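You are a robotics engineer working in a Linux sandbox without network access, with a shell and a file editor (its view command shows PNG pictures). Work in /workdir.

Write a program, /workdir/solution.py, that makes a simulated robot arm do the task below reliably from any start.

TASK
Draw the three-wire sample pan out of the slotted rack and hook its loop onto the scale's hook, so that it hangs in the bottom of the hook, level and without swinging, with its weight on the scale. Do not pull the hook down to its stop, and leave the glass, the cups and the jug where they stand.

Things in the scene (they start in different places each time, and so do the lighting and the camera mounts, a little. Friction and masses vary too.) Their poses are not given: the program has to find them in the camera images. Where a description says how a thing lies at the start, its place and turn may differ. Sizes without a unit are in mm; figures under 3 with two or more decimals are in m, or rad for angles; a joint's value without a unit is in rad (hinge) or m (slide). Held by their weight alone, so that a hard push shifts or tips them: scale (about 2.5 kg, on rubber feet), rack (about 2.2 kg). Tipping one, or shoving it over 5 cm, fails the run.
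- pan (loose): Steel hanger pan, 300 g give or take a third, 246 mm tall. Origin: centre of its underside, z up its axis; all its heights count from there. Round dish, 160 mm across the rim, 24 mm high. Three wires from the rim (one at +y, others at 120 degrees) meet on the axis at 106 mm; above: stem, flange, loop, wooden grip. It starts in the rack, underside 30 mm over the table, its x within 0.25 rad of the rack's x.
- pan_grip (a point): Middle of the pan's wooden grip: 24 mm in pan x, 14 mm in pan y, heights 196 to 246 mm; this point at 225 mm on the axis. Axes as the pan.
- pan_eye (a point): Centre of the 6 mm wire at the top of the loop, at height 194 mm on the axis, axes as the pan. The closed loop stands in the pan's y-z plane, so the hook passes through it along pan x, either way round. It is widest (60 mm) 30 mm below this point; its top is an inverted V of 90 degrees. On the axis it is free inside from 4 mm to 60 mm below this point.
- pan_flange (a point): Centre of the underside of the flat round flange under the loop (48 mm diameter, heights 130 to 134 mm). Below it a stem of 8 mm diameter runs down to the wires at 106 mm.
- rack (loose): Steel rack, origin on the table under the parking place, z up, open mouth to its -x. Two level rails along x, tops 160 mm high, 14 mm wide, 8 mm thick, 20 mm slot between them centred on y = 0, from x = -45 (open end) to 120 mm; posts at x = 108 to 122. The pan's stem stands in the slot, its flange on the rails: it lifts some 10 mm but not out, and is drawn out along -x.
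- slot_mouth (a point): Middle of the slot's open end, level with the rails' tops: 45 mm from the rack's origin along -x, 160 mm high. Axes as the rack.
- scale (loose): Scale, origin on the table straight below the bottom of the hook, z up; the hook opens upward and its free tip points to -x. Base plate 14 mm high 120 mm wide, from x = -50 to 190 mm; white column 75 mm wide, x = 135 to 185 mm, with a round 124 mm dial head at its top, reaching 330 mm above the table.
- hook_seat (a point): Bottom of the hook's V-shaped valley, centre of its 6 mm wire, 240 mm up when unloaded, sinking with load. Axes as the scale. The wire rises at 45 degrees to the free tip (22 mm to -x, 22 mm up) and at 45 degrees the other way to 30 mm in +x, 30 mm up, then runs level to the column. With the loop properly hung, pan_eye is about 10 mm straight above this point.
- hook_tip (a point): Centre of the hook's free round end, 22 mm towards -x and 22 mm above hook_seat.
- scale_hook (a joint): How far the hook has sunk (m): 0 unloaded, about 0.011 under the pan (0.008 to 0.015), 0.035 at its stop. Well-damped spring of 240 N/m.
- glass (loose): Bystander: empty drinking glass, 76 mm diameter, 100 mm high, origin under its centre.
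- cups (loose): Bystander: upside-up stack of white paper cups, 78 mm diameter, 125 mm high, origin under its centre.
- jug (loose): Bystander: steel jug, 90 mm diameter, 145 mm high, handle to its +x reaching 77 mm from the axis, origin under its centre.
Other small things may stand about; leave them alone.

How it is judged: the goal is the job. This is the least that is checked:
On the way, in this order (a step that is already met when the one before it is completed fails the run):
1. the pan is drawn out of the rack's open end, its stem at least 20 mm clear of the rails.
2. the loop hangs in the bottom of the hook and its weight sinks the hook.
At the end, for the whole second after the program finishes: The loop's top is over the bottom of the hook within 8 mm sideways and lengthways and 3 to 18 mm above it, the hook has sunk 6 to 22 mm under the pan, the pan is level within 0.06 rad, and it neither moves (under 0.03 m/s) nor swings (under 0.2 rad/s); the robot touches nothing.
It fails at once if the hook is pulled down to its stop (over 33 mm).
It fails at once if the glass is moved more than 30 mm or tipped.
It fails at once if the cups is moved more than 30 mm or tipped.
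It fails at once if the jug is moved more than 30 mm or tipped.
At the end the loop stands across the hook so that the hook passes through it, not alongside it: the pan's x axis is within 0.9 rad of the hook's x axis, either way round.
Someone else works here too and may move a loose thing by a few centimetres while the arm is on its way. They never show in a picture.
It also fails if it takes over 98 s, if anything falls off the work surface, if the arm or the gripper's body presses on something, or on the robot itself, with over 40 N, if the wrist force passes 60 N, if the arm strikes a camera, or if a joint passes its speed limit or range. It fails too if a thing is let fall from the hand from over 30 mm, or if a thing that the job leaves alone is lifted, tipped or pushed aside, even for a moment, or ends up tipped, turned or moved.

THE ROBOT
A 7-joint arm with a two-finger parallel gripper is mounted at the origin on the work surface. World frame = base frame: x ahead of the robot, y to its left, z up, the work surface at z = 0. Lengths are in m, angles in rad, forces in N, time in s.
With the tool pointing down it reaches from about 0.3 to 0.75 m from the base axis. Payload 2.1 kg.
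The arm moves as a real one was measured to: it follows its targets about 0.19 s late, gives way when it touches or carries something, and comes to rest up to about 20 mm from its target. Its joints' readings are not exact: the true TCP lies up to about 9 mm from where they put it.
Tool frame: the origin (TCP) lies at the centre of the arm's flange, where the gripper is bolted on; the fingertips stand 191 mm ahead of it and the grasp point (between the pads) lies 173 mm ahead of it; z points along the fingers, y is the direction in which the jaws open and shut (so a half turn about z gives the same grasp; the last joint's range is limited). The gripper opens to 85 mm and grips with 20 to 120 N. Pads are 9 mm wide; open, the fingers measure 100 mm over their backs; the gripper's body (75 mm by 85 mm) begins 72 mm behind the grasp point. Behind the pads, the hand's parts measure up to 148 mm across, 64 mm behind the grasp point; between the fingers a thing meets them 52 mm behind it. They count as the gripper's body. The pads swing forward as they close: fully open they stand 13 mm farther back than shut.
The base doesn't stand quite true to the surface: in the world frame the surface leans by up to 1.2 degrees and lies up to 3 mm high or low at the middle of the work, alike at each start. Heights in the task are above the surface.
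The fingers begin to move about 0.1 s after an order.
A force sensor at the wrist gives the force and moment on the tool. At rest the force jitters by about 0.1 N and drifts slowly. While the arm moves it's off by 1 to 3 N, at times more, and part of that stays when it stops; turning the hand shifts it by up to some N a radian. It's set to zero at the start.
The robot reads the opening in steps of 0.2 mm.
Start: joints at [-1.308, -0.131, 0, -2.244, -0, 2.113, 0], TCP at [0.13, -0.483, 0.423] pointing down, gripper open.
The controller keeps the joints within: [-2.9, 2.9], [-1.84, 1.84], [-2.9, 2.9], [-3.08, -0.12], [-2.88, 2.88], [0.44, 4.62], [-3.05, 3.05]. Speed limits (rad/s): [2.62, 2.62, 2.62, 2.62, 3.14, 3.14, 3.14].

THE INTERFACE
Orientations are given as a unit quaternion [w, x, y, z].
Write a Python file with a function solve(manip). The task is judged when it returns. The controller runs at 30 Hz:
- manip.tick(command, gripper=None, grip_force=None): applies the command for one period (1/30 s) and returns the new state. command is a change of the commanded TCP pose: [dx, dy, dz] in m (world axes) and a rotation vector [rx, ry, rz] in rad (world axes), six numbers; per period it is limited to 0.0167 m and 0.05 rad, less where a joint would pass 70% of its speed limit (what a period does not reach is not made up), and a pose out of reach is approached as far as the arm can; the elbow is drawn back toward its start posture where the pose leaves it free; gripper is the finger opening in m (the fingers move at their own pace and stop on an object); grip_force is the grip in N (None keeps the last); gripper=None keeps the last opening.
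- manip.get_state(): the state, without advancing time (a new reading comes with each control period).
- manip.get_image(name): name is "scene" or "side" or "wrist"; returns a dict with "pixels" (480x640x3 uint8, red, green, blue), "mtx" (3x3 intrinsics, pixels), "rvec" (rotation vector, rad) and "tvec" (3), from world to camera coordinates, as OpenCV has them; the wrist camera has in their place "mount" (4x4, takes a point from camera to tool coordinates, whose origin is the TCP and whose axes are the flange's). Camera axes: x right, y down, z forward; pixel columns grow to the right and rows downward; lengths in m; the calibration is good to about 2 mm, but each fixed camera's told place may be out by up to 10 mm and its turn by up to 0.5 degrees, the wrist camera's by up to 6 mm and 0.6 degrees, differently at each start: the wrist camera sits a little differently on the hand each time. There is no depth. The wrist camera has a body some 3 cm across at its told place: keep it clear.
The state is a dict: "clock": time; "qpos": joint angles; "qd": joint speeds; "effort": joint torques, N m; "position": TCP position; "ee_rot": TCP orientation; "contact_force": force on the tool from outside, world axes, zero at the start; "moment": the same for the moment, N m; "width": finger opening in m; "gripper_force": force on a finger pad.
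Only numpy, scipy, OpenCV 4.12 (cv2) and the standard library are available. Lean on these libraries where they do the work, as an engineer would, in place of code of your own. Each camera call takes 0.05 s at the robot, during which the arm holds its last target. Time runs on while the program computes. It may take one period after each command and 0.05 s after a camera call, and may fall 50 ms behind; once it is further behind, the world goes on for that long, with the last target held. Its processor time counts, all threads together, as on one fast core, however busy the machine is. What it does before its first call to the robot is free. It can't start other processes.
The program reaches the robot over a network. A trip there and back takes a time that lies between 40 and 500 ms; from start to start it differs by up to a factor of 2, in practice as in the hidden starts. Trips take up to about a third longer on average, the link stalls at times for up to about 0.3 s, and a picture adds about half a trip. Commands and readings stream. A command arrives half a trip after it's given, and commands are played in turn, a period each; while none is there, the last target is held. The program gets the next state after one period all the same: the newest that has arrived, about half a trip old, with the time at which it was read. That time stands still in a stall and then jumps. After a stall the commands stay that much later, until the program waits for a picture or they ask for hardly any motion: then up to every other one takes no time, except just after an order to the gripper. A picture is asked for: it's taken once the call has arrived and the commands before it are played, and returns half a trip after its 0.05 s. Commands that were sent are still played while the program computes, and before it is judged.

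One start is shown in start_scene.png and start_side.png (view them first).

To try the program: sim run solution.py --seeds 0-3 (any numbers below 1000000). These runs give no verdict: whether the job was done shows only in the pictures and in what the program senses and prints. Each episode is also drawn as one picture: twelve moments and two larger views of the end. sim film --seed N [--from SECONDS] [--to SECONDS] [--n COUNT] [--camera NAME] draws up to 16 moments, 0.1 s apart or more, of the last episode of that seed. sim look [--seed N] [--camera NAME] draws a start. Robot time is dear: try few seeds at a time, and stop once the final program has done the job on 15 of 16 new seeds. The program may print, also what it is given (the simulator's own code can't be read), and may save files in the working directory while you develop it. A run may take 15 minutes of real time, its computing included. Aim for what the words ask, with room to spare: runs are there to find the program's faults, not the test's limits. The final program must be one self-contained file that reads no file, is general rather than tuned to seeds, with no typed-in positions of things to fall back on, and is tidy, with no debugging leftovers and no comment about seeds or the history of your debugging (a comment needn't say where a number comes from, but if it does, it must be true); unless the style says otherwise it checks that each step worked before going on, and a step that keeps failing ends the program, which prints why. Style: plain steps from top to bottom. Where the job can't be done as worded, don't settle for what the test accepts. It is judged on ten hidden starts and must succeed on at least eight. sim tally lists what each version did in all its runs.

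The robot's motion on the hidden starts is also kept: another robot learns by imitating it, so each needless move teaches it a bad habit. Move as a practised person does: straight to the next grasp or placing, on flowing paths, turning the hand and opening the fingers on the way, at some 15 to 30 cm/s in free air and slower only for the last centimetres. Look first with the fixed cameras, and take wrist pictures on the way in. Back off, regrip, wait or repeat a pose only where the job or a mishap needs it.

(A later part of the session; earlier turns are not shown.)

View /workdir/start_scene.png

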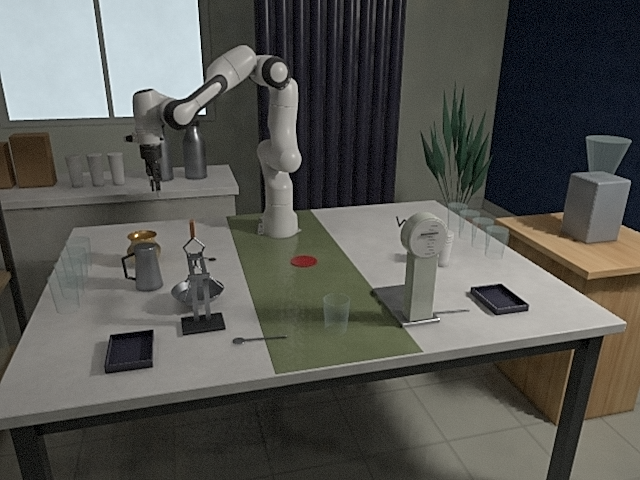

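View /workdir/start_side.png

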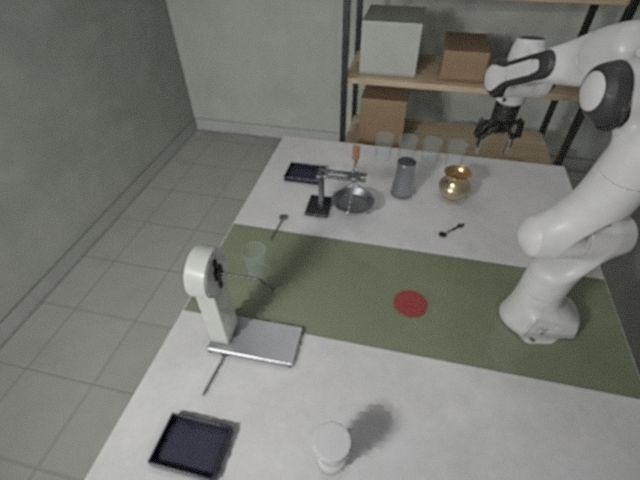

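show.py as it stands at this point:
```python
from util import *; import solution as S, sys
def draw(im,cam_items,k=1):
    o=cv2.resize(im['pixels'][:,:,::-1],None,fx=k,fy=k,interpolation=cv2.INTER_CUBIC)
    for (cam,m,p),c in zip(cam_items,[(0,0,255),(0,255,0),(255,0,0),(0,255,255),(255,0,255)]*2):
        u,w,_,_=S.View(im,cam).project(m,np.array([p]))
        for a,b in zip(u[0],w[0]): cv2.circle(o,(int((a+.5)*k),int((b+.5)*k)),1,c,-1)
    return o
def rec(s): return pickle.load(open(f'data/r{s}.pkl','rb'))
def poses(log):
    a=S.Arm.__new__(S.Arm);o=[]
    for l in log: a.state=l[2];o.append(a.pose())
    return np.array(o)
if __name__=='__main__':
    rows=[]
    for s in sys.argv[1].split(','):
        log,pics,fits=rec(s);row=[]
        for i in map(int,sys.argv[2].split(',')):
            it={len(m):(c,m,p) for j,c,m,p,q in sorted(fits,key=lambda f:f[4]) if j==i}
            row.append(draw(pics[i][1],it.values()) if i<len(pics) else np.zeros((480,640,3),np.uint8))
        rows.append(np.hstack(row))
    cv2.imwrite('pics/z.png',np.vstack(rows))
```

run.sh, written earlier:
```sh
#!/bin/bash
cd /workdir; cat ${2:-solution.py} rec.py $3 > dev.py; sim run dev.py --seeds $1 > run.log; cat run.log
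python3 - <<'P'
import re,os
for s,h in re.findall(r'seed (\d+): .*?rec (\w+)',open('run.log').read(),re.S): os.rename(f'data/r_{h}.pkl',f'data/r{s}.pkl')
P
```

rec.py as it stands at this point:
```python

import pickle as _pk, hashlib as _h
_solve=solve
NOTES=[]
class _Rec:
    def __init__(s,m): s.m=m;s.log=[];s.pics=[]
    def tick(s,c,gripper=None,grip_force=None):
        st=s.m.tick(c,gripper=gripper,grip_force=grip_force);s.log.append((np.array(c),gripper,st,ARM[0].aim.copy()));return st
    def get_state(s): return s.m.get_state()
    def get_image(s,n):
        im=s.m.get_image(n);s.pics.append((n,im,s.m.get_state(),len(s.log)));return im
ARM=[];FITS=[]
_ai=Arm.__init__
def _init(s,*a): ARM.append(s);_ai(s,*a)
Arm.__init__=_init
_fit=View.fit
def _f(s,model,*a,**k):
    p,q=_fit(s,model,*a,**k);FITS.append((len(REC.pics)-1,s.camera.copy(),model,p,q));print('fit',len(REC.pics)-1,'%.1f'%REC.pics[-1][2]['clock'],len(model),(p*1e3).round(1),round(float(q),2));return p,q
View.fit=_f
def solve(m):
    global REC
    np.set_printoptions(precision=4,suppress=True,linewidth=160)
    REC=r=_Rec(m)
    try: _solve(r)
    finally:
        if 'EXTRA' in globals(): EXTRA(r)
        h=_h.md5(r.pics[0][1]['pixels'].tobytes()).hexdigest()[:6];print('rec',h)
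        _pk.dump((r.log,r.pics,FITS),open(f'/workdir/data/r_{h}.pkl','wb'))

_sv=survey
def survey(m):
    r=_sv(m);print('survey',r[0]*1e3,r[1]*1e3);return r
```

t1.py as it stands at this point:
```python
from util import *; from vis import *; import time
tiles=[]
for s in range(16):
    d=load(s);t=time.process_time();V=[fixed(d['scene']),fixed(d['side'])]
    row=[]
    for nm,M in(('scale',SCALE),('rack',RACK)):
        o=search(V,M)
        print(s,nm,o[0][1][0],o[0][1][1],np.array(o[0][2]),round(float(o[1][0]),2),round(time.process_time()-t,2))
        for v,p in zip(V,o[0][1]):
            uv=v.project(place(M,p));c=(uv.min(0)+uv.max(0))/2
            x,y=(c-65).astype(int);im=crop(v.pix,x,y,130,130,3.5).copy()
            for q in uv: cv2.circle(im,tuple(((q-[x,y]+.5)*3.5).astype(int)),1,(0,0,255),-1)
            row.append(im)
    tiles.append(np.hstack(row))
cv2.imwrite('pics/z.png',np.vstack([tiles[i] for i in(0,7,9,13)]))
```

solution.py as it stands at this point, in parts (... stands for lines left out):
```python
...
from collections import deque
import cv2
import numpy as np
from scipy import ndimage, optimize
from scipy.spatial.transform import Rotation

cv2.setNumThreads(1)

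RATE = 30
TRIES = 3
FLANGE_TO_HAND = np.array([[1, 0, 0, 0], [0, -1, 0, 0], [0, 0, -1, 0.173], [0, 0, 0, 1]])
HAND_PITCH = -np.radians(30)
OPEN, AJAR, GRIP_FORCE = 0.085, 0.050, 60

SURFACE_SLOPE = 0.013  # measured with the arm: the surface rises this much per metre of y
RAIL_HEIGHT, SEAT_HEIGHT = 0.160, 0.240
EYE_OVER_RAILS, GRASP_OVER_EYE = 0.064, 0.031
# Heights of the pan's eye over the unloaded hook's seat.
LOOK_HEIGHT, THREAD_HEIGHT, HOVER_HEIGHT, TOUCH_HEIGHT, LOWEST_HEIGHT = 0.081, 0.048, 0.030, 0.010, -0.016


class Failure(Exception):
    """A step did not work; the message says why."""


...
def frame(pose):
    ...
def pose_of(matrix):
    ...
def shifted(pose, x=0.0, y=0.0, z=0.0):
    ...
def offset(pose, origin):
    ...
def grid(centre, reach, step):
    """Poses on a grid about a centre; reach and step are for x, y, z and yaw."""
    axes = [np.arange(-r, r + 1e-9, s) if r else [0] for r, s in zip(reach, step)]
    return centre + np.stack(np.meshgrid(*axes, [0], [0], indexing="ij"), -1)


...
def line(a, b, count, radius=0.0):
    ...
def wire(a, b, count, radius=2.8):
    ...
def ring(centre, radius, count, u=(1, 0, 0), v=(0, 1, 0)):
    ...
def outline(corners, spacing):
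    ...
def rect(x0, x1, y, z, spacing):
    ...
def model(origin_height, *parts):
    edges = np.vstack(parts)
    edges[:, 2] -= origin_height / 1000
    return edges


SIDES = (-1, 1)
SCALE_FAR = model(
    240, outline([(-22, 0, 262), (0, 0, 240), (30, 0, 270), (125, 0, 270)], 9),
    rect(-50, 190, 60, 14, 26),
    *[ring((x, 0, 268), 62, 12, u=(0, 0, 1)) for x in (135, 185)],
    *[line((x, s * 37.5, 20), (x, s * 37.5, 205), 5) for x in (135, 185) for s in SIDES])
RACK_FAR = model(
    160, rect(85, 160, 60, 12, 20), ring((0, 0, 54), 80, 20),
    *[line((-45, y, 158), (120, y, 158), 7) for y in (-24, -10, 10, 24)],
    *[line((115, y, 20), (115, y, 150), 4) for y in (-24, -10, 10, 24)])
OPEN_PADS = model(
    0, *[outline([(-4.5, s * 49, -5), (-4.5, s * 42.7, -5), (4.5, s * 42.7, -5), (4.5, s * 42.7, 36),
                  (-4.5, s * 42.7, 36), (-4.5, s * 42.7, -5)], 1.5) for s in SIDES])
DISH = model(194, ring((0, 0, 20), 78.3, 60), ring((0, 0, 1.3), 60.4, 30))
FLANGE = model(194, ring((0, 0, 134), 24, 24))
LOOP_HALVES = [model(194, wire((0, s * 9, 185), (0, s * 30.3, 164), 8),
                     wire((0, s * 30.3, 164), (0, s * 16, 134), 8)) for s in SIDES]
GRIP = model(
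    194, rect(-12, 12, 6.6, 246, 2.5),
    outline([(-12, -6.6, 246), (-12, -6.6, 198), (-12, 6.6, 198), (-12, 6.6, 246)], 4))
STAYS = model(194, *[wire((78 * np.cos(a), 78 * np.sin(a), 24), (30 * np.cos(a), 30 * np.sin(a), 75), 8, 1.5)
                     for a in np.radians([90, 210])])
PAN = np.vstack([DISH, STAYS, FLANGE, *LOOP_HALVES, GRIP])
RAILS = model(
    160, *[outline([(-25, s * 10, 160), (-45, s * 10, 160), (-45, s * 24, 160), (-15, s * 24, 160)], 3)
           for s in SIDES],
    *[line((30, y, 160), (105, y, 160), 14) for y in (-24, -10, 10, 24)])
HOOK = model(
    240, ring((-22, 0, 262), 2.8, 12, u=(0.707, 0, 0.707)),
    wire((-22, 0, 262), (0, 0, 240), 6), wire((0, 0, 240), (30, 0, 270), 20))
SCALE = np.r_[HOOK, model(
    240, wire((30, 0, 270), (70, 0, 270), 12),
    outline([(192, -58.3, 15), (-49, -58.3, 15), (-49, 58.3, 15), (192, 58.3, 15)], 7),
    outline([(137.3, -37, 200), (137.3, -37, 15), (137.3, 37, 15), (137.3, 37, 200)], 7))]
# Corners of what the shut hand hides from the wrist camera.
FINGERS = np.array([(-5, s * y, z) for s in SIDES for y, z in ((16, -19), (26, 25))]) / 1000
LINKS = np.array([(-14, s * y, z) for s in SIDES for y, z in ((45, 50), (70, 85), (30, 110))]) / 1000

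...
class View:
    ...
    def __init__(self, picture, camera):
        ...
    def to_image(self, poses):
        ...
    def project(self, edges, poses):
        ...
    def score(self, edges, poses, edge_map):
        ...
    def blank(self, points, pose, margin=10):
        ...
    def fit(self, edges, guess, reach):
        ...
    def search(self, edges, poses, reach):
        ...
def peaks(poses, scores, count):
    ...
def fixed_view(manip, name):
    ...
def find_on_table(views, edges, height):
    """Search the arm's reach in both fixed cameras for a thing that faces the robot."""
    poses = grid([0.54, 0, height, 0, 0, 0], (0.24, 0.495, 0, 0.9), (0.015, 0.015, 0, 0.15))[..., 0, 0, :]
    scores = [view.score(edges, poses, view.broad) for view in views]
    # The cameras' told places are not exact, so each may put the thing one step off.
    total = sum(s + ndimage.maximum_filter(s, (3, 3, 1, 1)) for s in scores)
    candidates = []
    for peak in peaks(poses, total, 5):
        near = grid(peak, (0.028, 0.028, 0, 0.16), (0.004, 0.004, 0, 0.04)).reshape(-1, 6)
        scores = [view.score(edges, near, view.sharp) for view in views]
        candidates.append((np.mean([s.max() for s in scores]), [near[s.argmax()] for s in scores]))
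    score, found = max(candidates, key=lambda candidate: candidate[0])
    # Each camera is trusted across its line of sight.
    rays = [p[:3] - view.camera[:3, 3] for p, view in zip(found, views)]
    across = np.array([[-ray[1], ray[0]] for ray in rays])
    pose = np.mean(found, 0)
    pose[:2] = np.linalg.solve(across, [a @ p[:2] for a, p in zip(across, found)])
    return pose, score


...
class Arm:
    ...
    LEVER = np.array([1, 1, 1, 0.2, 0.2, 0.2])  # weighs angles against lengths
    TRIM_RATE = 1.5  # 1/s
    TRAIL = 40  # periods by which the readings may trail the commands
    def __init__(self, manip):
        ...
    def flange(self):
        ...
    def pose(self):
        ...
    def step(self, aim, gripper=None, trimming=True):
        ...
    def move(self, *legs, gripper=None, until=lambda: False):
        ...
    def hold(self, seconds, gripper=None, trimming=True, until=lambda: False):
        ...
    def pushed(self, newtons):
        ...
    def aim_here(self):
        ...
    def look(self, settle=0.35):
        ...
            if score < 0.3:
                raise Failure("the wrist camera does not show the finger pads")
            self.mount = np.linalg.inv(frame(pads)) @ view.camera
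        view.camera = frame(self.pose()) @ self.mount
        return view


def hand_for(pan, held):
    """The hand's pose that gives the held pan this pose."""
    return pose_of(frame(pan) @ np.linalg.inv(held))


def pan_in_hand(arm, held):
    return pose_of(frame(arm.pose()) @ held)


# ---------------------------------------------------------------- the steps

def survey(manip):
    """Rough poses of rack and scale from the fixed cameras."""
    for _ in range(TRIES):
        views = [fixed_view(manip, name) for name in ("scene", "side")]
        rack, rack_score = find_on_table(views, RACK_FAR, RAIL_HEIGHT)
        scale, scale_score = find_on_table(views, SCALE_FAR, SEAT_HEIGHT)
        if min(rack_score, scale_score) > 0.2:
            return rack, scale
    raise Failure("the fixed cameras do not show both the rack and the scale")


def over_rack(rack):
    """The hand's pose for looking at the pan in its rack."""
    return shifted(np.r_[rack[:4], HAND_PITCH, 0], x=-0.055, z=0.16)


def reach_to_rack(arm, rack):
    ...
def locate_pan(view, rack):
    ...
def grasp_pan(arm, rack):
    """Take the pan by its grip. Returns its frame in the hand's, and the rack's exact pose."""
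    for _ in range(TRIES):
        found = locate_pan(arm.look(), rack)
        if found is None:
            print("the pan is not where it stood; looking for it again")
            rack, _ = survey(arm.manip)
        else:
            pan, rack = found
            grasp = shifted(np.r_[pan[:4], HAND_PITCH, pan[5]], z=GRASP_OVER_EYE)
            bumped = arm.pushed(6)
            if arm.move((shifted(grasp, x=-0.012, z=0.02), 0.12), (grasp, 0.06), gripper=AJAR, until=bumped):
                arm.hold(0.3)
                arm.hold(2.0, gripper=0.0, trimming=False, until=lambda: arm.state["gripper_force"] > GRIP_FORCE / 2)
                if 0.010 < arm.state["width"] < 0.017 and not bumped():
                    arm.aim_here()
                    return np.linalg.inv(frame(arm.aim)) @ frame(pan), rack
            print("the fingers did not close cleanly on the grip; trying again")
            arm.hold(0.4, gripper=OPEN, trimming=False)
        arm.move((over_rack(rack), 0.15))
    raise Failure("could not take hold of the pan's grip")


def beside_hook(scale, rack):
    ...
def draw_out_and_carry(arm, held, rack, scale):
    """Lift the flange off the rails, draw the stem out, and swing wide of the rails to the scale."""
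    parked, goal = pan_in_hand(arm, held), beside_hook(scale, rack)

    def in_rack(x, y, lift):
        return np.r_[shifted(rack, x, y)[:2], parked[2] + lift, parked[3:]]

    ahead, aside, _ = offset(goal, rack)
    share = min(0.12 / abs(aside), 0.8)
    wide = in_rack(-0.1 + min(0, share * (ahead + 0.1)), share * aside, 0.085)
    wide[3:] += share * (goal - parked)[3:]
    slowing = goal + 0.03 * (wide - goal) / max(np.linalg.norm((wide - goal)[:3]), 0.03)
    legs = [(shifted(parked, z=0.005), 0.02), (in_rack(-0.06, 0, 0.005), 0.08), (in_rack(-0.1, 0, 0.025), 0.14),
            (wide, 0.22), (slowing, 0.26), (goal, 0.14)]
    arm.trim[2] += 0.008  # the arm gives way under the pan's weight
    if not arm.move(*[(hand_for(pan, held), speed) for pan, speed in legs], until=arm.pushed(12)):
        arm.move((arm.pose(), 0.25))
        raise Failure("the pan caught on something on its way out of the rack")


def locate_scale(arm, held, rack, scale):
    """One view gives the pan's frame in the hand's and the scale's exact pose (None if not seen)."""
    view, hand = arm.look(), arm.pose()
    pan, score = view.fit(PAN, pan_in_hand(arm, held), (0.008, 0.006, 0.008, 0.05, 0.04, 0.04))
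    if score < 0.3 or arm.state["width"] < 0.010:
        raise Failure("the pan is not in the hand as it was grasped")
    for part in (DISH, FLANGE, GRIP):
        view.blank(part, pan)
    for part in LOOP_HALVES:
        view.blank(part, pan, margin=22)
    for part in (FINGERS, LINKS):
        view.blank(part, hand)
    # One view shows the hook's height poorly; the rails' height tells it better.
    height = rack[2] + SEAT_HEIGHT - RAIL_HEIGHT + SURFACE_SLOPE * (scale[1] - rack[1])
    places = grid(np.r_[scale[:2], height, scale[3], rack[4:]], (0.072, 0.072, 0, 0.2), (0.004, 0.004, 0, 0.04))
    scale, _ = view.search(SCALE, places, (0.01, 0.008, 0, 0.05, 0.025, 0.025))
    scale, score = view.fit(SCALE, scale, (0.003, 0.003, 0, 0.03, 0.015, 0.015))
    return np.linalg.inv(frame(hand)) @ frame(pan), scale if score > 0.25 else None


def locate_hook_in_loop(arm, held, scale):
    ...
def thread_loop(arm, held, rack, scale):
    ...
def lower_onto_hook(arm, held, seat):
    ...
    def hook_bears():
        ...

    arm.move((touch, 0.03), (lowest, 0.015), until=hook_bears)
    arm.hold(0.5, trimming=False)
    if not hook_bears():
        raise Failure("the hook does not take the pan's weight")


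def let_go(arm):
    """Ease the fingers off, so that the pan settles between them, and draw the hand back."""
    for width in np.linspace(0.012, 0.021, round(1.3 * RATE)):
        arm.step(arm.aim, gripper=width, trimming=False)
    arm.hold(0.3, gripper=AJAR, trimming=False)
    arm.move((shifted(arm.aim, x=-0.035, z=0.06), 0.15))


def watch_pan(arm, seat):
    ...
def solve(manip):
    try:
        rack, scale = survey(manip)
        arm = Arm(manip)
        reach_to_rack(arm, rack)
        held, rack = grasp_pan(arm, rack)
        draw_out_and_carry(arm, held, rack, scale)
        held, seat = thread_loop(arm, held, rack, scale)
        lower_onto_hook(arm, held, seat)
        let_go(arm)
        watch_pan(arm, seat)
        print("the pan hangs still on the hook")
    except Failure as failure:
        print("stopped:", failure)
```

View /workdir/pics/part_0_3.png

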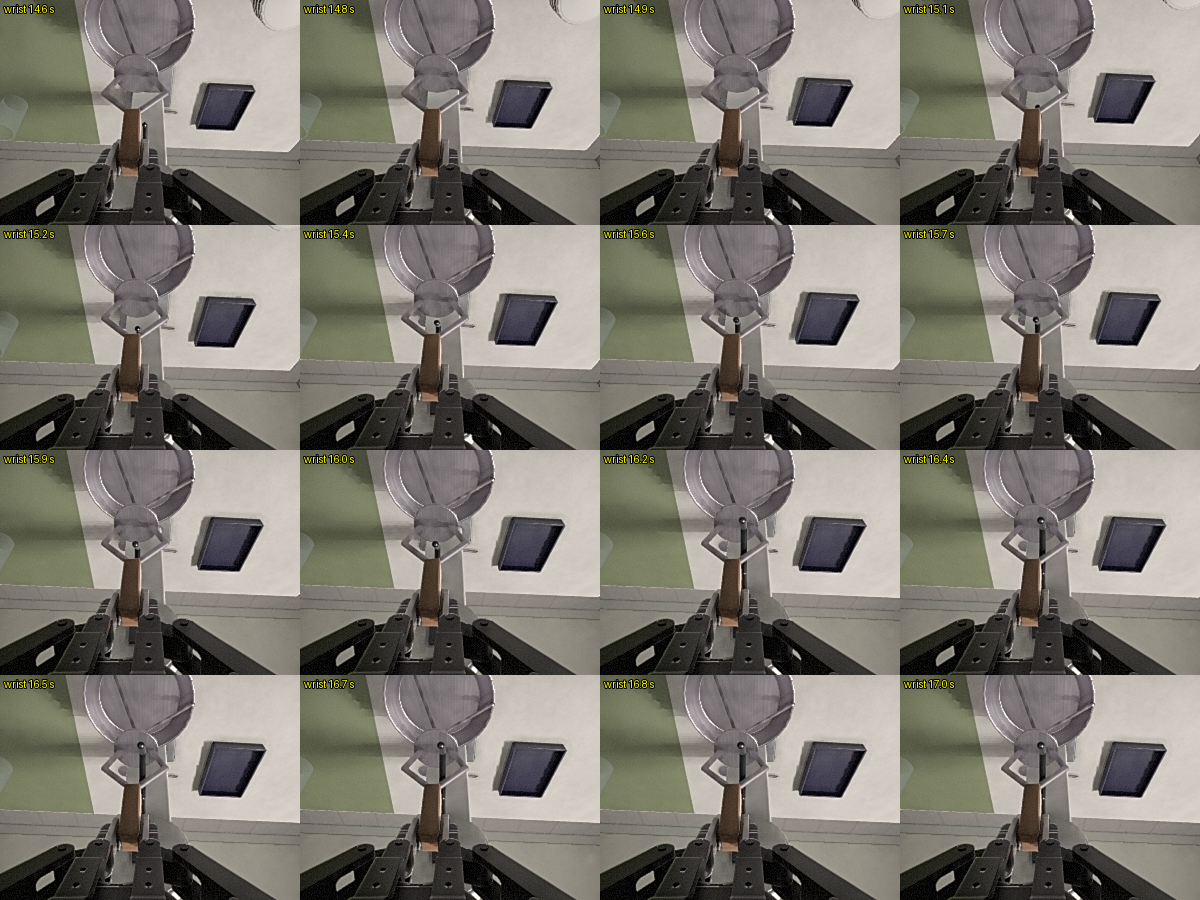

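```bash
cd /workdir; python3 - <<'E'
s=open('solution.py').read()
def rep(a,b):
    global s
    assert s.count(a)==1,a
    s=s.replace(a,b)
rep("SURFACE_SLOPE = 0.013  # measured with the arm: the surface rises this much per metre of y","SURFACE_SLOPE = 0.007  # rise of the surface along y, measured with the wrist camera\nHOOK_STIFFNESS = 240  # N/m")
rep("0.081, 0.048,","0.081, 0.047,")
rep("OPEN, AJAR, GRIP_FORCE = 0.085, 0.050, 60","OPEN, AJAR, GRIP_FORCE = 0.085, 0.070, 60")
rep("ring((-22, 0, 262), 2.8, 12","ring((-22, 0, 262), 2.8, 24")
a=s.index("def locate_scale");b=s.index("def let_go")
s=s[:a]+'''def locate_pan_in_hand(arm, view, held):
    """The pan's frame in the hand's. Blanks pan and hand out of the view."""
    hand = arm.pose()
    places = grid(pan_in_hand(arm, held), (0.024, 0.003, 0.006, 0), (0.003, 0.003, 0.003, 0))
    pan, score = view.search(PAN, places, (0.007, 0.004, 0.007, 0.05, 0.05, 0.04))
    if score < 0.3 or arm.state["width"] < 0.010:
        raise Failure("the pan is not in the hand as it was grasped")
    for part in (DISH, FLANGE, GRIP):
        view.blank(part, pan)
    for part in LOOP_HALVES:
        view.blank(part, pan, margin=22)
    for part in (FINGERS, LINKS):
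        view.blank(part, hand)
    return np.linalg.inv(frame(hand)) @ frame(pan)


def locate_scale(view, rack, scale):
    """The scale's exact pose, or None if the view does not show it."""
    # One view shows the hook's height poorly; the rails' height tells it better.
    height = rack[2] + SEAT_HEIGHT - RAIL_HEIGHT + SURFACE_SLOPE * (scale[1] - rack[1])
    places = grid(np.r_[scale[:2], height, scale[3], rack[4:]], (0.072, 0.072, 0, 0.2), (0.004, 0.004, 0, 0.04))
    scale, score = view.search(SCALE, places, (0.01, 0.008, 0, 0.05, 0.025, 0.025))
    # Rack and scale both stand level: their mean tilt is the one the pan will hang at.
    return np.r_[scale[:4], (scale[4:] + rack[4:]) / 2] if score > 0.3 else None


def thread_loop(arm, held, scale):
    """Pass the loop over the hook's tip. Returns the seat's pose as seen through the loop, or None."""
    legs = [(shifted(scale, x=-0.062, z=THREAD_HEIGHT), 0.15), (shifted(scale, x=-0.02, z=THREAD_HEIGHT), 0.05),
            (shifted(scale, z=HOVER_HEIGHT), 0.04)]
    if not carry(arm, held, legs, until=arm.pushed(3)):
        return None
    view, pan = arm.look(), pan_in_hand(arm, held)
    view.blank(GRIP, pan)
    view.blank(FINGERS, arm.pose())
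    places = grid(scale, (0.04, 0.04, 0, 0), (0.001, 0.001, 0, 0))
    seat, score = view.search(HOOK, places, (0.006, 0.003, 0, 0, 0, 0))
    ahead, aside, _ = offset(seat, pan)
    return seat if score > 0.3 and ahead < 0.014 and abs(aside) < 0.024 else None


def lower_onto_hook(arm, held, seat):
    """Centre the loop and sink it into the hook. True if the hook's bottom then carries the pan."""
    carrying, blocked = arm.force[2], arm.pushed(3.5)
    astray = np.linalg.norm(offset(seat, pan_in_hand(arm, held))[:2])
    centred = shifted(seat, z=min(TOUCH_HEIGHT + astray, HOVER_HEIGHT))
    legs = [(centred, 0.035), (shifted(seat, z=TOUCH_HEIGHT), 0.03), (shifted(seat, z=LOWEST_HEIGHT), 0.015)]

    def hook_bears():
        return arm.force[2] - carrying > 1.2

    def deep_enough():
        return (frame(arm.aim) @ held)[2, 3] < seat[2] + TOUCH_HEIGHT - 0.008

    carry(arm, held, legs, until=lambda: blocked() or (hook_bears() and deep_enough()))
    arm.hold(0.5, trimming=False)
    # A loop that lands on a flank meets the hook too high up.
    met_at = pan_in_hand(arm, held)[2] - seat[2] + (arm.force[2] - carrying) / HOOK_STIFFNESS
    return hook_bears() and met_at < TOUCH_HEIGHT + 0.013


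def hook_on(arm, held, rack, scale):
    """Set the loop into the bottom of the hook. Returns the seat's pose."""
    for _ in range(TRIES):
        view = arm.look()
        held = locate_pan_in_hand(arm, view, held)
        seen = locate_scale(view, rack, scale)
        if seen is None:
            print("the scale is not where it stood; looking for it again")
            scale, = survey(arm.manip, (SCALE_FAR, SEAT_HEIGHT))
            way_back = []
        else:
            scale = seen
            seat = thread_loop(arm, held, scale)
            if seat is not None and lower_onto_hook(arm, held, seat):
                return seat
            print("the loop did not reach the bottom of the hook; backing off to look again")
            lifted = np.r_[pan_in_hand(arm, held)[:2], scale[2] + THREAD_HEIGHT, scale[3:]]
            way_back = [(lifted, 0.1), (shifted(lifted, x=-0.085 - offset(lifted, scale)[0]), 0.1)]
        carry(arm, held, way_back + [(beside_hook(scale, rack), 0.15)])
    raise Failure("could not set the loop into the hook")


'''+s[b:]
rep('''def hand_for(pan, held):
    """The hand's pose that gives the held pan this pose."""
    return pose_of(frame(pan) @ np.linalg.inv(held))
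''','''def carry(arm, held, legs, until=lambda: False):
    """Like Arm.move, for poses of the pan; `held` is the pan's frame in the hand's."""
    return arm.move(*[(pose_of(frame(pan) @ np.linalg.inv(held)), speed) for pan, speed in legs], until=until)
''')
rep("arm.move(*[(hand_for(pan, held), speed) for pan, speed in legs], until=arm.pushed(12))","carry(arm, held, legs, until=arm.pushed(12))")
a=s.index("def survey");b=s.index("def over_rack")
s=s[:a]+'''def survey(manip, *things):
    """Rough poses of (edge model, height) things from the fixed cameras."""
    for _ in range(TRIES):
        views = [fixed_view(manip, name) for name in ("scene", "side")]
        poses, scores = zip(*[find_on_table(views, *thing) for thing in things])
        if min(scores) > 0.2:
            return poses
    raise Failure("the fixed cameras do not show the rack or the scale")


'''+s[b:]
rep("rack, _ = survey(arm.manip)","rack, = survey(arm.manip, (RACK_FAR, RAIL_HEIGHT))")
rep("rack, scale = survey(manip)","rack, scale = survey(manip, (RACK_FAR, RAIL_HEIGHT), (SCALE_FAR, SEAT_HEIGHT))")
rep('''        held, seat = thread_loop(arm, held, rack, scale)
        lower_onto_hook(arm, held, seat)
''','''        seat = hook_on(arm, held, rack, scale)
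''')
rep("arm.hold(0.3, gripper=AJAR, trimming=False)","arm.hold(0.3, gripper=0.05, trimming=False)")
open('solution.py','w').write(s)
s=open('rec.py').read()
s=s.replace("def survey(m):\n    r=_sv(m);print('survey',r[0]*1e3,r[1]*1e3)","def survey(m,*a):\n    r=_sv(m,*a);print('survey',*[(x*1e3).round() for x in r])")
open('rec.py','w').write(s)
E
cat > t6.py <<'E'
from show import *; from solution import *; import time
rng=np.random.default_rng(0);T=[]
for s in map(int,sys.argv[1].split(',')):
    log,pics,fits=rec(s);a=Arm.__new__(Arm);a.state=pics[3][2];f=[f for f in fits if f[0]==3][0];held=np.linalg.inv(frame(a.pose()))@frame(f[3])
    a.state=pics[4][2];f=[f for f in fits if f[0]==4 and len(f[2])<100][0];pan=pan_in_hand(a,held);v=View(pics[4][1],f[1])
    v.blank(GRIP,pan);v.blank(FINGERS,a.pose());o=[]
    for k in range(3):
        g=f[3].copy();g[:2]+=rng.uniform(-.025,.025,2)
        pl=grid(g,(.04,.04,0,0),(.001,.001,0,0))
        r=[v.fit(HOOK,st,(.006,.003,0,0,0,0)) for st in peaks(pl,v.score(HOOK[::2],pl,v.broad),6)]
        p,q=v.search(HOOK,pl,(.006,.003,0,0,0,0));o.append(((offset(p,pan)*1e3).round(1)[:2].tolist(),round(q,2)))
    print(s,o,'others',[((offset(x,pan)*1e3).round()[:2].tolist(),round(y,2)) for x,y in r if np.linalg.norm(x-p)>.003][:3])
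    T.append(draw(pics[4][1],[(v.camera,HOOK,p)],2)[200:600,400:780])
cv2.imwrite('pics/z.png',np.vstack([np.hstack(T[:5]),np.hstack(T[5:10])]))
E
OMP_NUM_THREADS=1 python3 t6.py 0,1,2,3,4,5,6,11,12,13 | sed 's/np.float64//g'
```

View /workdir/pics/z.png

```text
0 [([-9.1, 5.4], (0.94)), ([-9.1, 5.4], (0.94)), ([-9.1, 5.4], (0.94))] others [([-5.0, 11.0], (0.41)), ([2.0, 11.0], (0.42)), ([-16.0, 5.0], (0.45))]
1 [([-2.6, -5.6], (0.46)), ([-2.6, -5.6], (0.46)), ([-3.0, -5.7], (0.46))] others [([-29.0, -3.0], (0.3)), ([-1.0, -13.0], (0.28)), ([-15.0, -59.0], (0.13))]
2 [([-4.5, -1.9], (0.84)), ([-4.5, -1.9], (0.85)), ([-4.5, -1.9], (0.85))] others [([14.0, 28.0], (0.28)), ([-18.0, 26.0], (0.26)), ([2.0, 27.0], (0.25))]
3 [([-21.2, 8.3], (0.83)), ([-21.2, 8.3], (0.83)), ([-21.1, 8.3], (0.83))] others [([-16.0, 8.0], (0.57)), ([-38.0, 9.0], (0.4)), ([-31.0, 32.0], (0.24))]
4 [([-11.1, 4.3], (0.63)), ([-11.1, 4.3], (0.63)), ([-11.1, 4.3], (0.63))] others [([-2.0, 5.0], (0.34)), ([-21.0, 30.0], (0.17)), ([9.0, 28.0], (0.21))]
5 [([-23.5, 28.8], (0.3)), ([-15.0, 28.1], (0.29)), ([-23.5, 28.8], (0.3))] others [([-15.0, 28.0], (0.29)), ([4.0, 27.0], (0.26)), ([14.0, 26.0], (0.24))]
6 [([-10.8, 6.7], (0.93)), ([-10.8, 6.7], (0.93)), ([-10.8, 6.7], (0.93))] others [([-2.0, 6.0], (0.61)), ([-23.0, 7.0], (0.4)), ([-30.0, 29.0], (0.36))]
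11 [([-6.9, 1.3], (0.83)), ([-6.9, 1.3], (0.83)), ([-6.9, 1.3], (0.83))] others [([11.0, 31.0], (0.29)), ([-23.0, 28.0], (0.2)), ([7.0, 25.0], (0.28))]
12 [([-43.7, 2.6], (0.21)), ([-0.4, 0.1], (0.59)), ([-0.3, 0.1], (0.59))] others [([-20.0, 1.0], (0.22)), ([-21.0, 7.0], (0.19)), ([-17.0, 1.0], (0.22))]
13 [([0.6, -0.9], (0.5)), ([7.6, 31.5], (0.25)), ([0.6, -0.9], (0.5))] others [([-48.0, 1.0], (0.16)), ([-48.0, 1.0], (0.16)), ([-61.0, 7.0], (0.12))]
```

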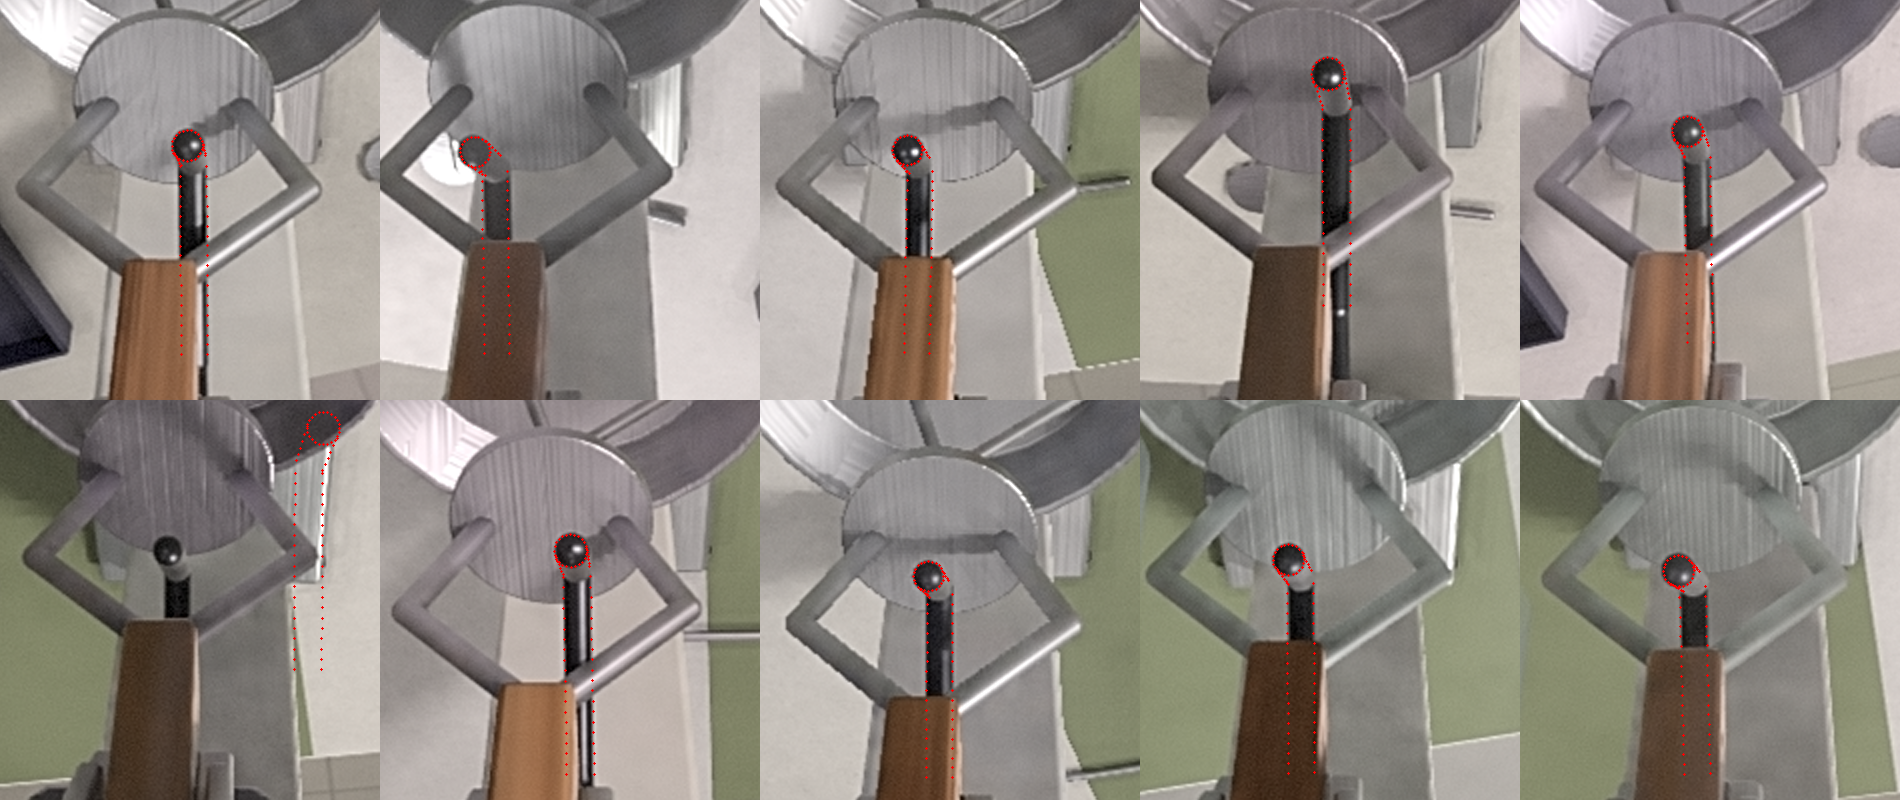

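```bash
cd /workdir; python3 - <<'E'
s=open('solution.py').read()
def rep(a,b):
    global s
    assert s.count(a)==1,a
    s=s.replace(a,b)
rep('''HOOK = model(
    240, ring((-22, 0, 262), 2.8, 24, u=(0.707, 0, 0.707)),
    wire((-22, 0, 262), (0, 0, 240), 6), wire((0, 0, 240), (30, 0, 270), 20))
SCALE = np.r_[HOOK, model(
    240, wire((30, 0, 270), (70, 0, 270), 12),''','''HOOK_END = model(
    240, ring((-22, 0, 262), 2.8, 24, u=(0.707, 0, 0.707)),
    wire((-22, 0, 262), (0, 0, 240), 4), wire((0, 0, 240), (10, 0, 250), 12))
SCALE = np.r_[HOOK_END, model(
    240, wire((10, 0, 250), (30, 0, 270), 14), wire((30, 0, 270), (70, 0, 270), 12),''')
rep('''    view, pan = arm.look(), pan_in_hand(arm, held)
    view.blank(GRIP, pan)
    view.blank(FINGERS, arm.pose())
    places = grid(scale, (0.04, 0.04, 0, 0), (0.001, 0.001, 0, 0))
    seat, score = view.search(HOOK, places, (0.006, 0.003, 0, 0, 0, 0))
    ahead, aside, _ = offset(seat, pan)
    return seat if score > 0.3 and ahead < 0.014 and abs(aside) < 0.024 else None
''','''    return locate_hook_in_loop(arm.look(), pan_in_hand(arm, held), scale)
''')
rep('''def thread_loop''','''def locate_hook_in_loop(view, pan, scale):
    """The seat's pose as seen through the loop, or None if the hook is not within it."""
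    view.blank(GRIP, pan)
    under_eye = np.r_[pan[:2], scale[2:]]
    places = np.array([shifted(under_eye, x=x) for x in np.arange(-0.036, 0.012, 0.0007)])
    places = places[:, None] + np.arange(-0.022, 0.022, 0.0005)[:, None] * (shifted(under_eye, y=1) - under_eye)
    start, = peaks(places, view.score(HOOK_END, places, view.sharp), 1)
    seat, score = view.fit(HOOK_END, start, (0.001, 0.001, 0, 0, 0, 0))
    return seat if score > 0.4 else None


def thread_loop''')
# grid in the centre's own heading, which the look through the loop can then use directly
rep('''    places = np.array([shifted(under_eye, x=x) for x in np.arange(-0.036, 0.012, 0.0007)])
    places = places[:, None] + np.arange(-0.022, 0.022, 0.0005)[:, None] * (shifted(under_eye, y=1) - under_eye)
''','''    places = grid(shifted(under_eye, x=-0.012), (0.024, 0.022, 0, 0), (0.0007, 0.0005, 0, 0))
''')
rep('''    """Poses on a grid about a centre; reach and step are for x, y, z and yaw."""
    axes = [np.arange(-r, r + 1e-9, s) if r else [0] for r, s in zip(reach, step)]
    return centre + np.stack(np.meshgrid(*axes, [0], [0], indexing="ij"), -1)
''','''    """Poses on a grid about a centre and along its heading; reach and step are for x, y, z and yaw."""
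    axes = [np.arange(-r, r + 1e-9, s) if r else [0.0] for r, s in zip(reach, step)]
    shifts = np.stack(np.meshgrid(*axes, indexing="ij"), -1)
    poses = np.broadcast_to(centre, shifts.shape[:-1] + (6,)).astype(float)
    poses[..., :3] += shifts[..., :3] @ Rotation.from_euler("z", centre[3]).as_matrix().T
    poses[..., 3] += shifts[..., 3]
    return poses
''')
rep("0.15))[..., 0, 0, :]","0.15))")
open('solution.py','w').write(s)
E
cat > t6.py <<'E'
from show import *; from solution import *; import time
T=[]
for s in map(int,sys.argv[1].split(',')):
    log,pics,fits=rec(s);a=Arm.__new__(Arm);a.state=pics[3][2];f=max([f for f in fits if f[0]==3 and len(f[2])>260],key=lambda f:f[4]);held=np.linalg.inv(frame(a.pose()))@frame(f[3])
    a.state=pics[4][2];f=[f for f in fits if f[0]==4 and len(f[2])<100][0];pan=pan_in_hand(a,held);v=View(pics[4][1],f[1])
    p=locate_hook_in_loop(v,pan,f[3])
    pl=grid(shifted(np.r_[pan[:2],f[3][2:]],x=-.012),(.024,.022,0,0),(.0007,.0005,0,0));sc=v.score(HOOK_END,pl,v.sharp)
    far=np.abs(offset(pl.reshape(-1,6)[0],pl.reshape(-1,6)[0])).sum()
    d=np.array([offset(q,p) for q in pl.reshape(-1,6)[::1]]) if p is not None else 0
    print(s,(offset(p,pan)*1e3).round(1),sc.max().round(2),'same wire',sc.ravel()[np.abs(d[:,0])>.004].max().round(2),'elsewhere',sc.ravel()[np.abs(d[:,1])>.007].max().round(2))
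E
OMP_NUM_THREADS=1 python3 t6.py 0,1,2,3,4,5,6,11,12,13; sim film --seed 3 --from 24 --to 25.6 --n 2 --camera side
```

View /workdir/pics/film_30_3.png

```text
0 [ -9.    5.4 -29.7] 1.09 same wire 0.71 elsewhere 0.28
1 [ -2.3  -5.4 -30.9] 0.73 same wire 0.38 elsewhere 0.35
2 [ -4.6  -2.  -32.9] 1.2 same wire 0.62 elsewhere 0.26
3 [-20.9   8.4 -28.6] 0.91 same wire 0.65 elsewhere 0.25
4 [-11.1   4.3 -28. ] 0.82 same wire 0.6 elsewhere 0.2
5 [  3.4   0.9 -29.9] 0.81 same wire 0.3 elsewhere 0.29
6 [-10.8   6.7 -28.9] 1.11 same wire 0.85 elsewhere 0.22
11 [ -6.9   1.3 -33.4] 1.02 same wire 0.59 elsewhere 0.27
12 [ -0.3   0.1 -28.3] 0.93 same wire 0.33 elsewhere 0.24
13 [  0.5  -0.9 -29.9] 0.81 same wire 0.29 elsewhere 0.19
picture: /workdir/pics/part_1_3.png
```

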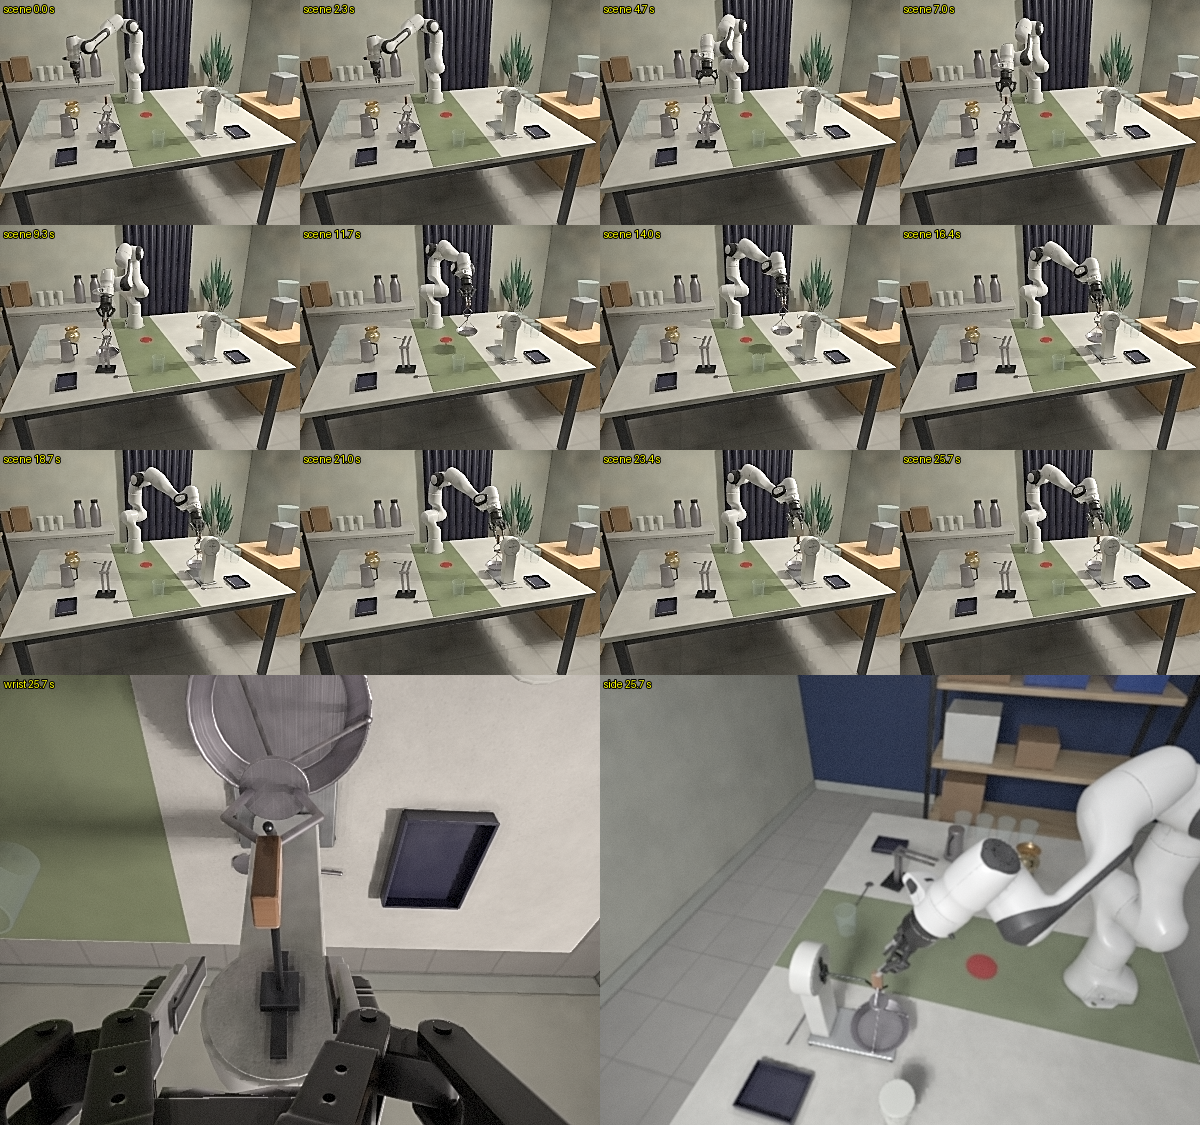

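```bash
cd /workdir; sed -i 's/return seat if score > 0.4 else/return seat if score > 0.45 else/' solution.py
mk(){ cat > inj.py <<E
def _once(name,fn):
    orig=globals()[name];n=[0]
    def w(*a):
        r=orig(*a);n[0]+=1
        if n[0]==1 and r is not None: print('INJECT',name);return fn(r)
        return r
    globals()[name]=w
$1
E
}
mk "_once('locate_pan',lambda r:(shifted(r[0],y=.025),shifted(r[1],y=.025)));_once('locate_scale',lambda r:shifted(r,y=.025))"; ./run.sh 7 solution.py inj.py | grep -v " 140 "
mk "_once('locate_pan',lambda r:(shifted(r[0],x=-.022),shifted(r[1],x=-.022)));_once('locate_hook_in_loop',lambda r:shifted(r,x=.022))"; ./run.sh 8 solution.py inj.py| grep -v " 140 "
mk "_once('locate_pan',lambda r:(shifted(r[0],x=.025),shifted(r[1],x=.025)));_once('locate_scale',lambda r:shifted(r,x=-.02,y=-.016))"; ./run.sh 14 solution.py inj.py| grep -v " 140 "
```

```text
seed 7: ran (14.8 s, 1.11 s of it while the program computed)
  peaks (forces smoothed over 0.04 s; joint_speed as a share of its limit): {'wrist_N': 3.99, 'joint_speed': 0.32}
  printed:
    survey [ 590. -203.  160.  300.    0.    0.] [ 461.  207.  240. -210.    0.    0.]
    fit 2 5.3 267 [ 601.9 -217.   220.5  111.2    0.     0. ] 0.53
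    fit 2 5.3 267 [ 600.7 -200.2  218.5  460.6    0.     0. ] 0.12
    fit 2 5.3 267 [ 603.  -216.8  219.3  116.4    7.2   -6.8] 0.58
    fit 2 5.3 100 [ 601.9 -215.8  155.3  230.3    7.2   -6.8] 0.4
    INJECT locate_pan
    fit 3 13.2 267 [ 351.4  113.4  327.2 -193.9  -21.1  -75.2] 0.28
    stopped: the pan is not in the hand as it was grasped
    rec 74707f
seed 7 drawn, picture: /workdir/pics/film_31_7.png
1 run
seed 8: ran (37.79 s, 2.2 s of it while the program computed)
  peaks (forces smoothed over 0.04 s; joint_speed as a share of its limit): {'wrist_N': 4.67, 'joint_speed': 0.34}
  printed:
    survey [556. 141. 160. -70.   0.   0.] [ 460. -229.  240.  200.    0.    0.]
    fit 2 6.6 267 [ 566.3  139.9  229.1 -207.4    0.     0. ] 0.58
    fit 2 6.6 267 [557.9  92.7 228.5 318.4   0.    0. ] 0.08
    fit 2 6.6 267 [ 566.6  140.2  228.8 -217.4    1.1   -2.7] 0.58
    fit 2 6.6 100 [566.2 141.3 164.8 -70.3   1.1  -2.7] 0.35
    INJECT locate_pan
    fit 3 14.0 267 [ 383.7 -132.2  318.1  195.6  -14.3   17. ] 0.47
    fit 3 14.0 256 [ 474.4 -242.1  242.2  213.    18.9   -1.2] 0.83
    fit 3 14.0 256 [ 505.2 -229.   242.2   79.     3.9  -13.5] 0.27
    fit 4 18.2 56 [ 467.  -241.   242.2  213.    10.    -1.9] 1.08
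    INJECT locate_hook_in_loop
    the loop did not reach the bottom of the hook; backing off to look again
    fit 5 24.3 267 [ 381.3 -155.2  321.9  254.    -1.3    0.5] 0.47
    fit 5 24.3 256 [ 464.1 -239.   242.1  205.    25.4    1.5] 0.8
    fit 5 24.3 256 [ 547.2 -237.8  242.1  455.3   24.7  -24.8] 0.14
    fit 6 28.5 56 [ 468.5 -240.3  242.1  205.    13.2   -0.6] 0.79
    fit 7 35.0 267 [ 472.2 -241.8  240.4  210.5   19.5    3.8] 0.54
    fit 8 35.6 267 [ 471.5 -241.8  241.   216.6   14.4    8. ] 0.53
    fit 9 36.2 267 [ 471.7 -241.8  240.6  203.7   16.2   12. ] 0.54
    the pan hangs still on the hook
    rec 772e12
seed 8 drawn, picture: /workdir/pics/film_32_8.png
1 run
seed 14: ran (38.33 s, 2.22 s of it while the program computed)
  peaks (forces smoothed over 0.04 s; joint_speed as a share of its limit): {'wrist_N': 5.82, 'joint_speed': 0.2}
  printed:
    survey [ 680. -150.  160.  170.    0.    0.] [669. 163. 240. 260.   0.   0.]
    fit 2 5.7 267 [ 676.4 -157.6  225.5  265.2    0.     0. ] 0.4
    fit 2 5.7 267 [ 668.8 -144.6  223.1  180.3    0.     0. ] 0.15
    fit 2 5.7 267 [ 677.8 -156.5  224.4  225.3   14.8  -15.2] 0.54
    fit 2 5.7 100 [ 676.3 -158.5  160.4  162.    14.8  -15.2] 0.55
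    INJECT locate_pan
    the fingers did not close cleanly on the grip; trying again
    fit 3 11.3 267 [ 674.  -157.   220.8  212.4    0.     0. ] 0.42
    fit 3 11.3 267 [ 647.3 -145.5  220.2   -9.     0.     0. ] 0.09
    fit 3 11.3 267 [ 675.5 -157.   219.8  211.6   22.8   -5.7] 0.48
    fit 3 11.3 100 [ 672.3 -155.5  155.8  164.9   22.8   -5.7] 0.59
    fit 4 18.2 267 [618.7  48.7 323.2 230.9   4.  -20.2] 0.5
    fit 4 18.2 256 [675.9 157.9 238.1 255.2  10.  -15.8] 0.67
    fit 4 18.2 256 [688.  125.1 238.1 467.4   5.9   9.7] 0.16
    INJECT locate_scale
    fit 5 22.4 56 [626.3 132.6 238.1 255.2  16.4 -10.8] 0.31
    the loop did not reach the bottom of the hook; backing off to look again
    fit 6 25.6 267 [612.3  28.8 317.4 264.9  20.6  -3.3] 0.48
    fit 6 25.6 256 [671.2 159.5 237.9 264.8   7.7 -18.5] 0.69
    fit 6 25.6 256 [674.9  93.6 237.9 423.   47.5  -0.8] 0.17
    fit 7 29.8 56 [679.1 160.5 237.9 264.8  15.3 -12.1] 0.9
    fit 8 35.6 267 [672.4 157.2 247.4 301.   -0.6  -4.6] 0.55
    fit 9 36.2 267 [672.2 157.2 247.5 302.   -1.   -4.7] 0.55
    fit 10 36.8 267 [672.6 157.3 247.1 300.5   0.4  -5. ] 0.55
    the pan hangs still on the hook
    rec 16b373
seed 14 drawn, picture: /workdir/pics/film_33_14.png
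1 run
```

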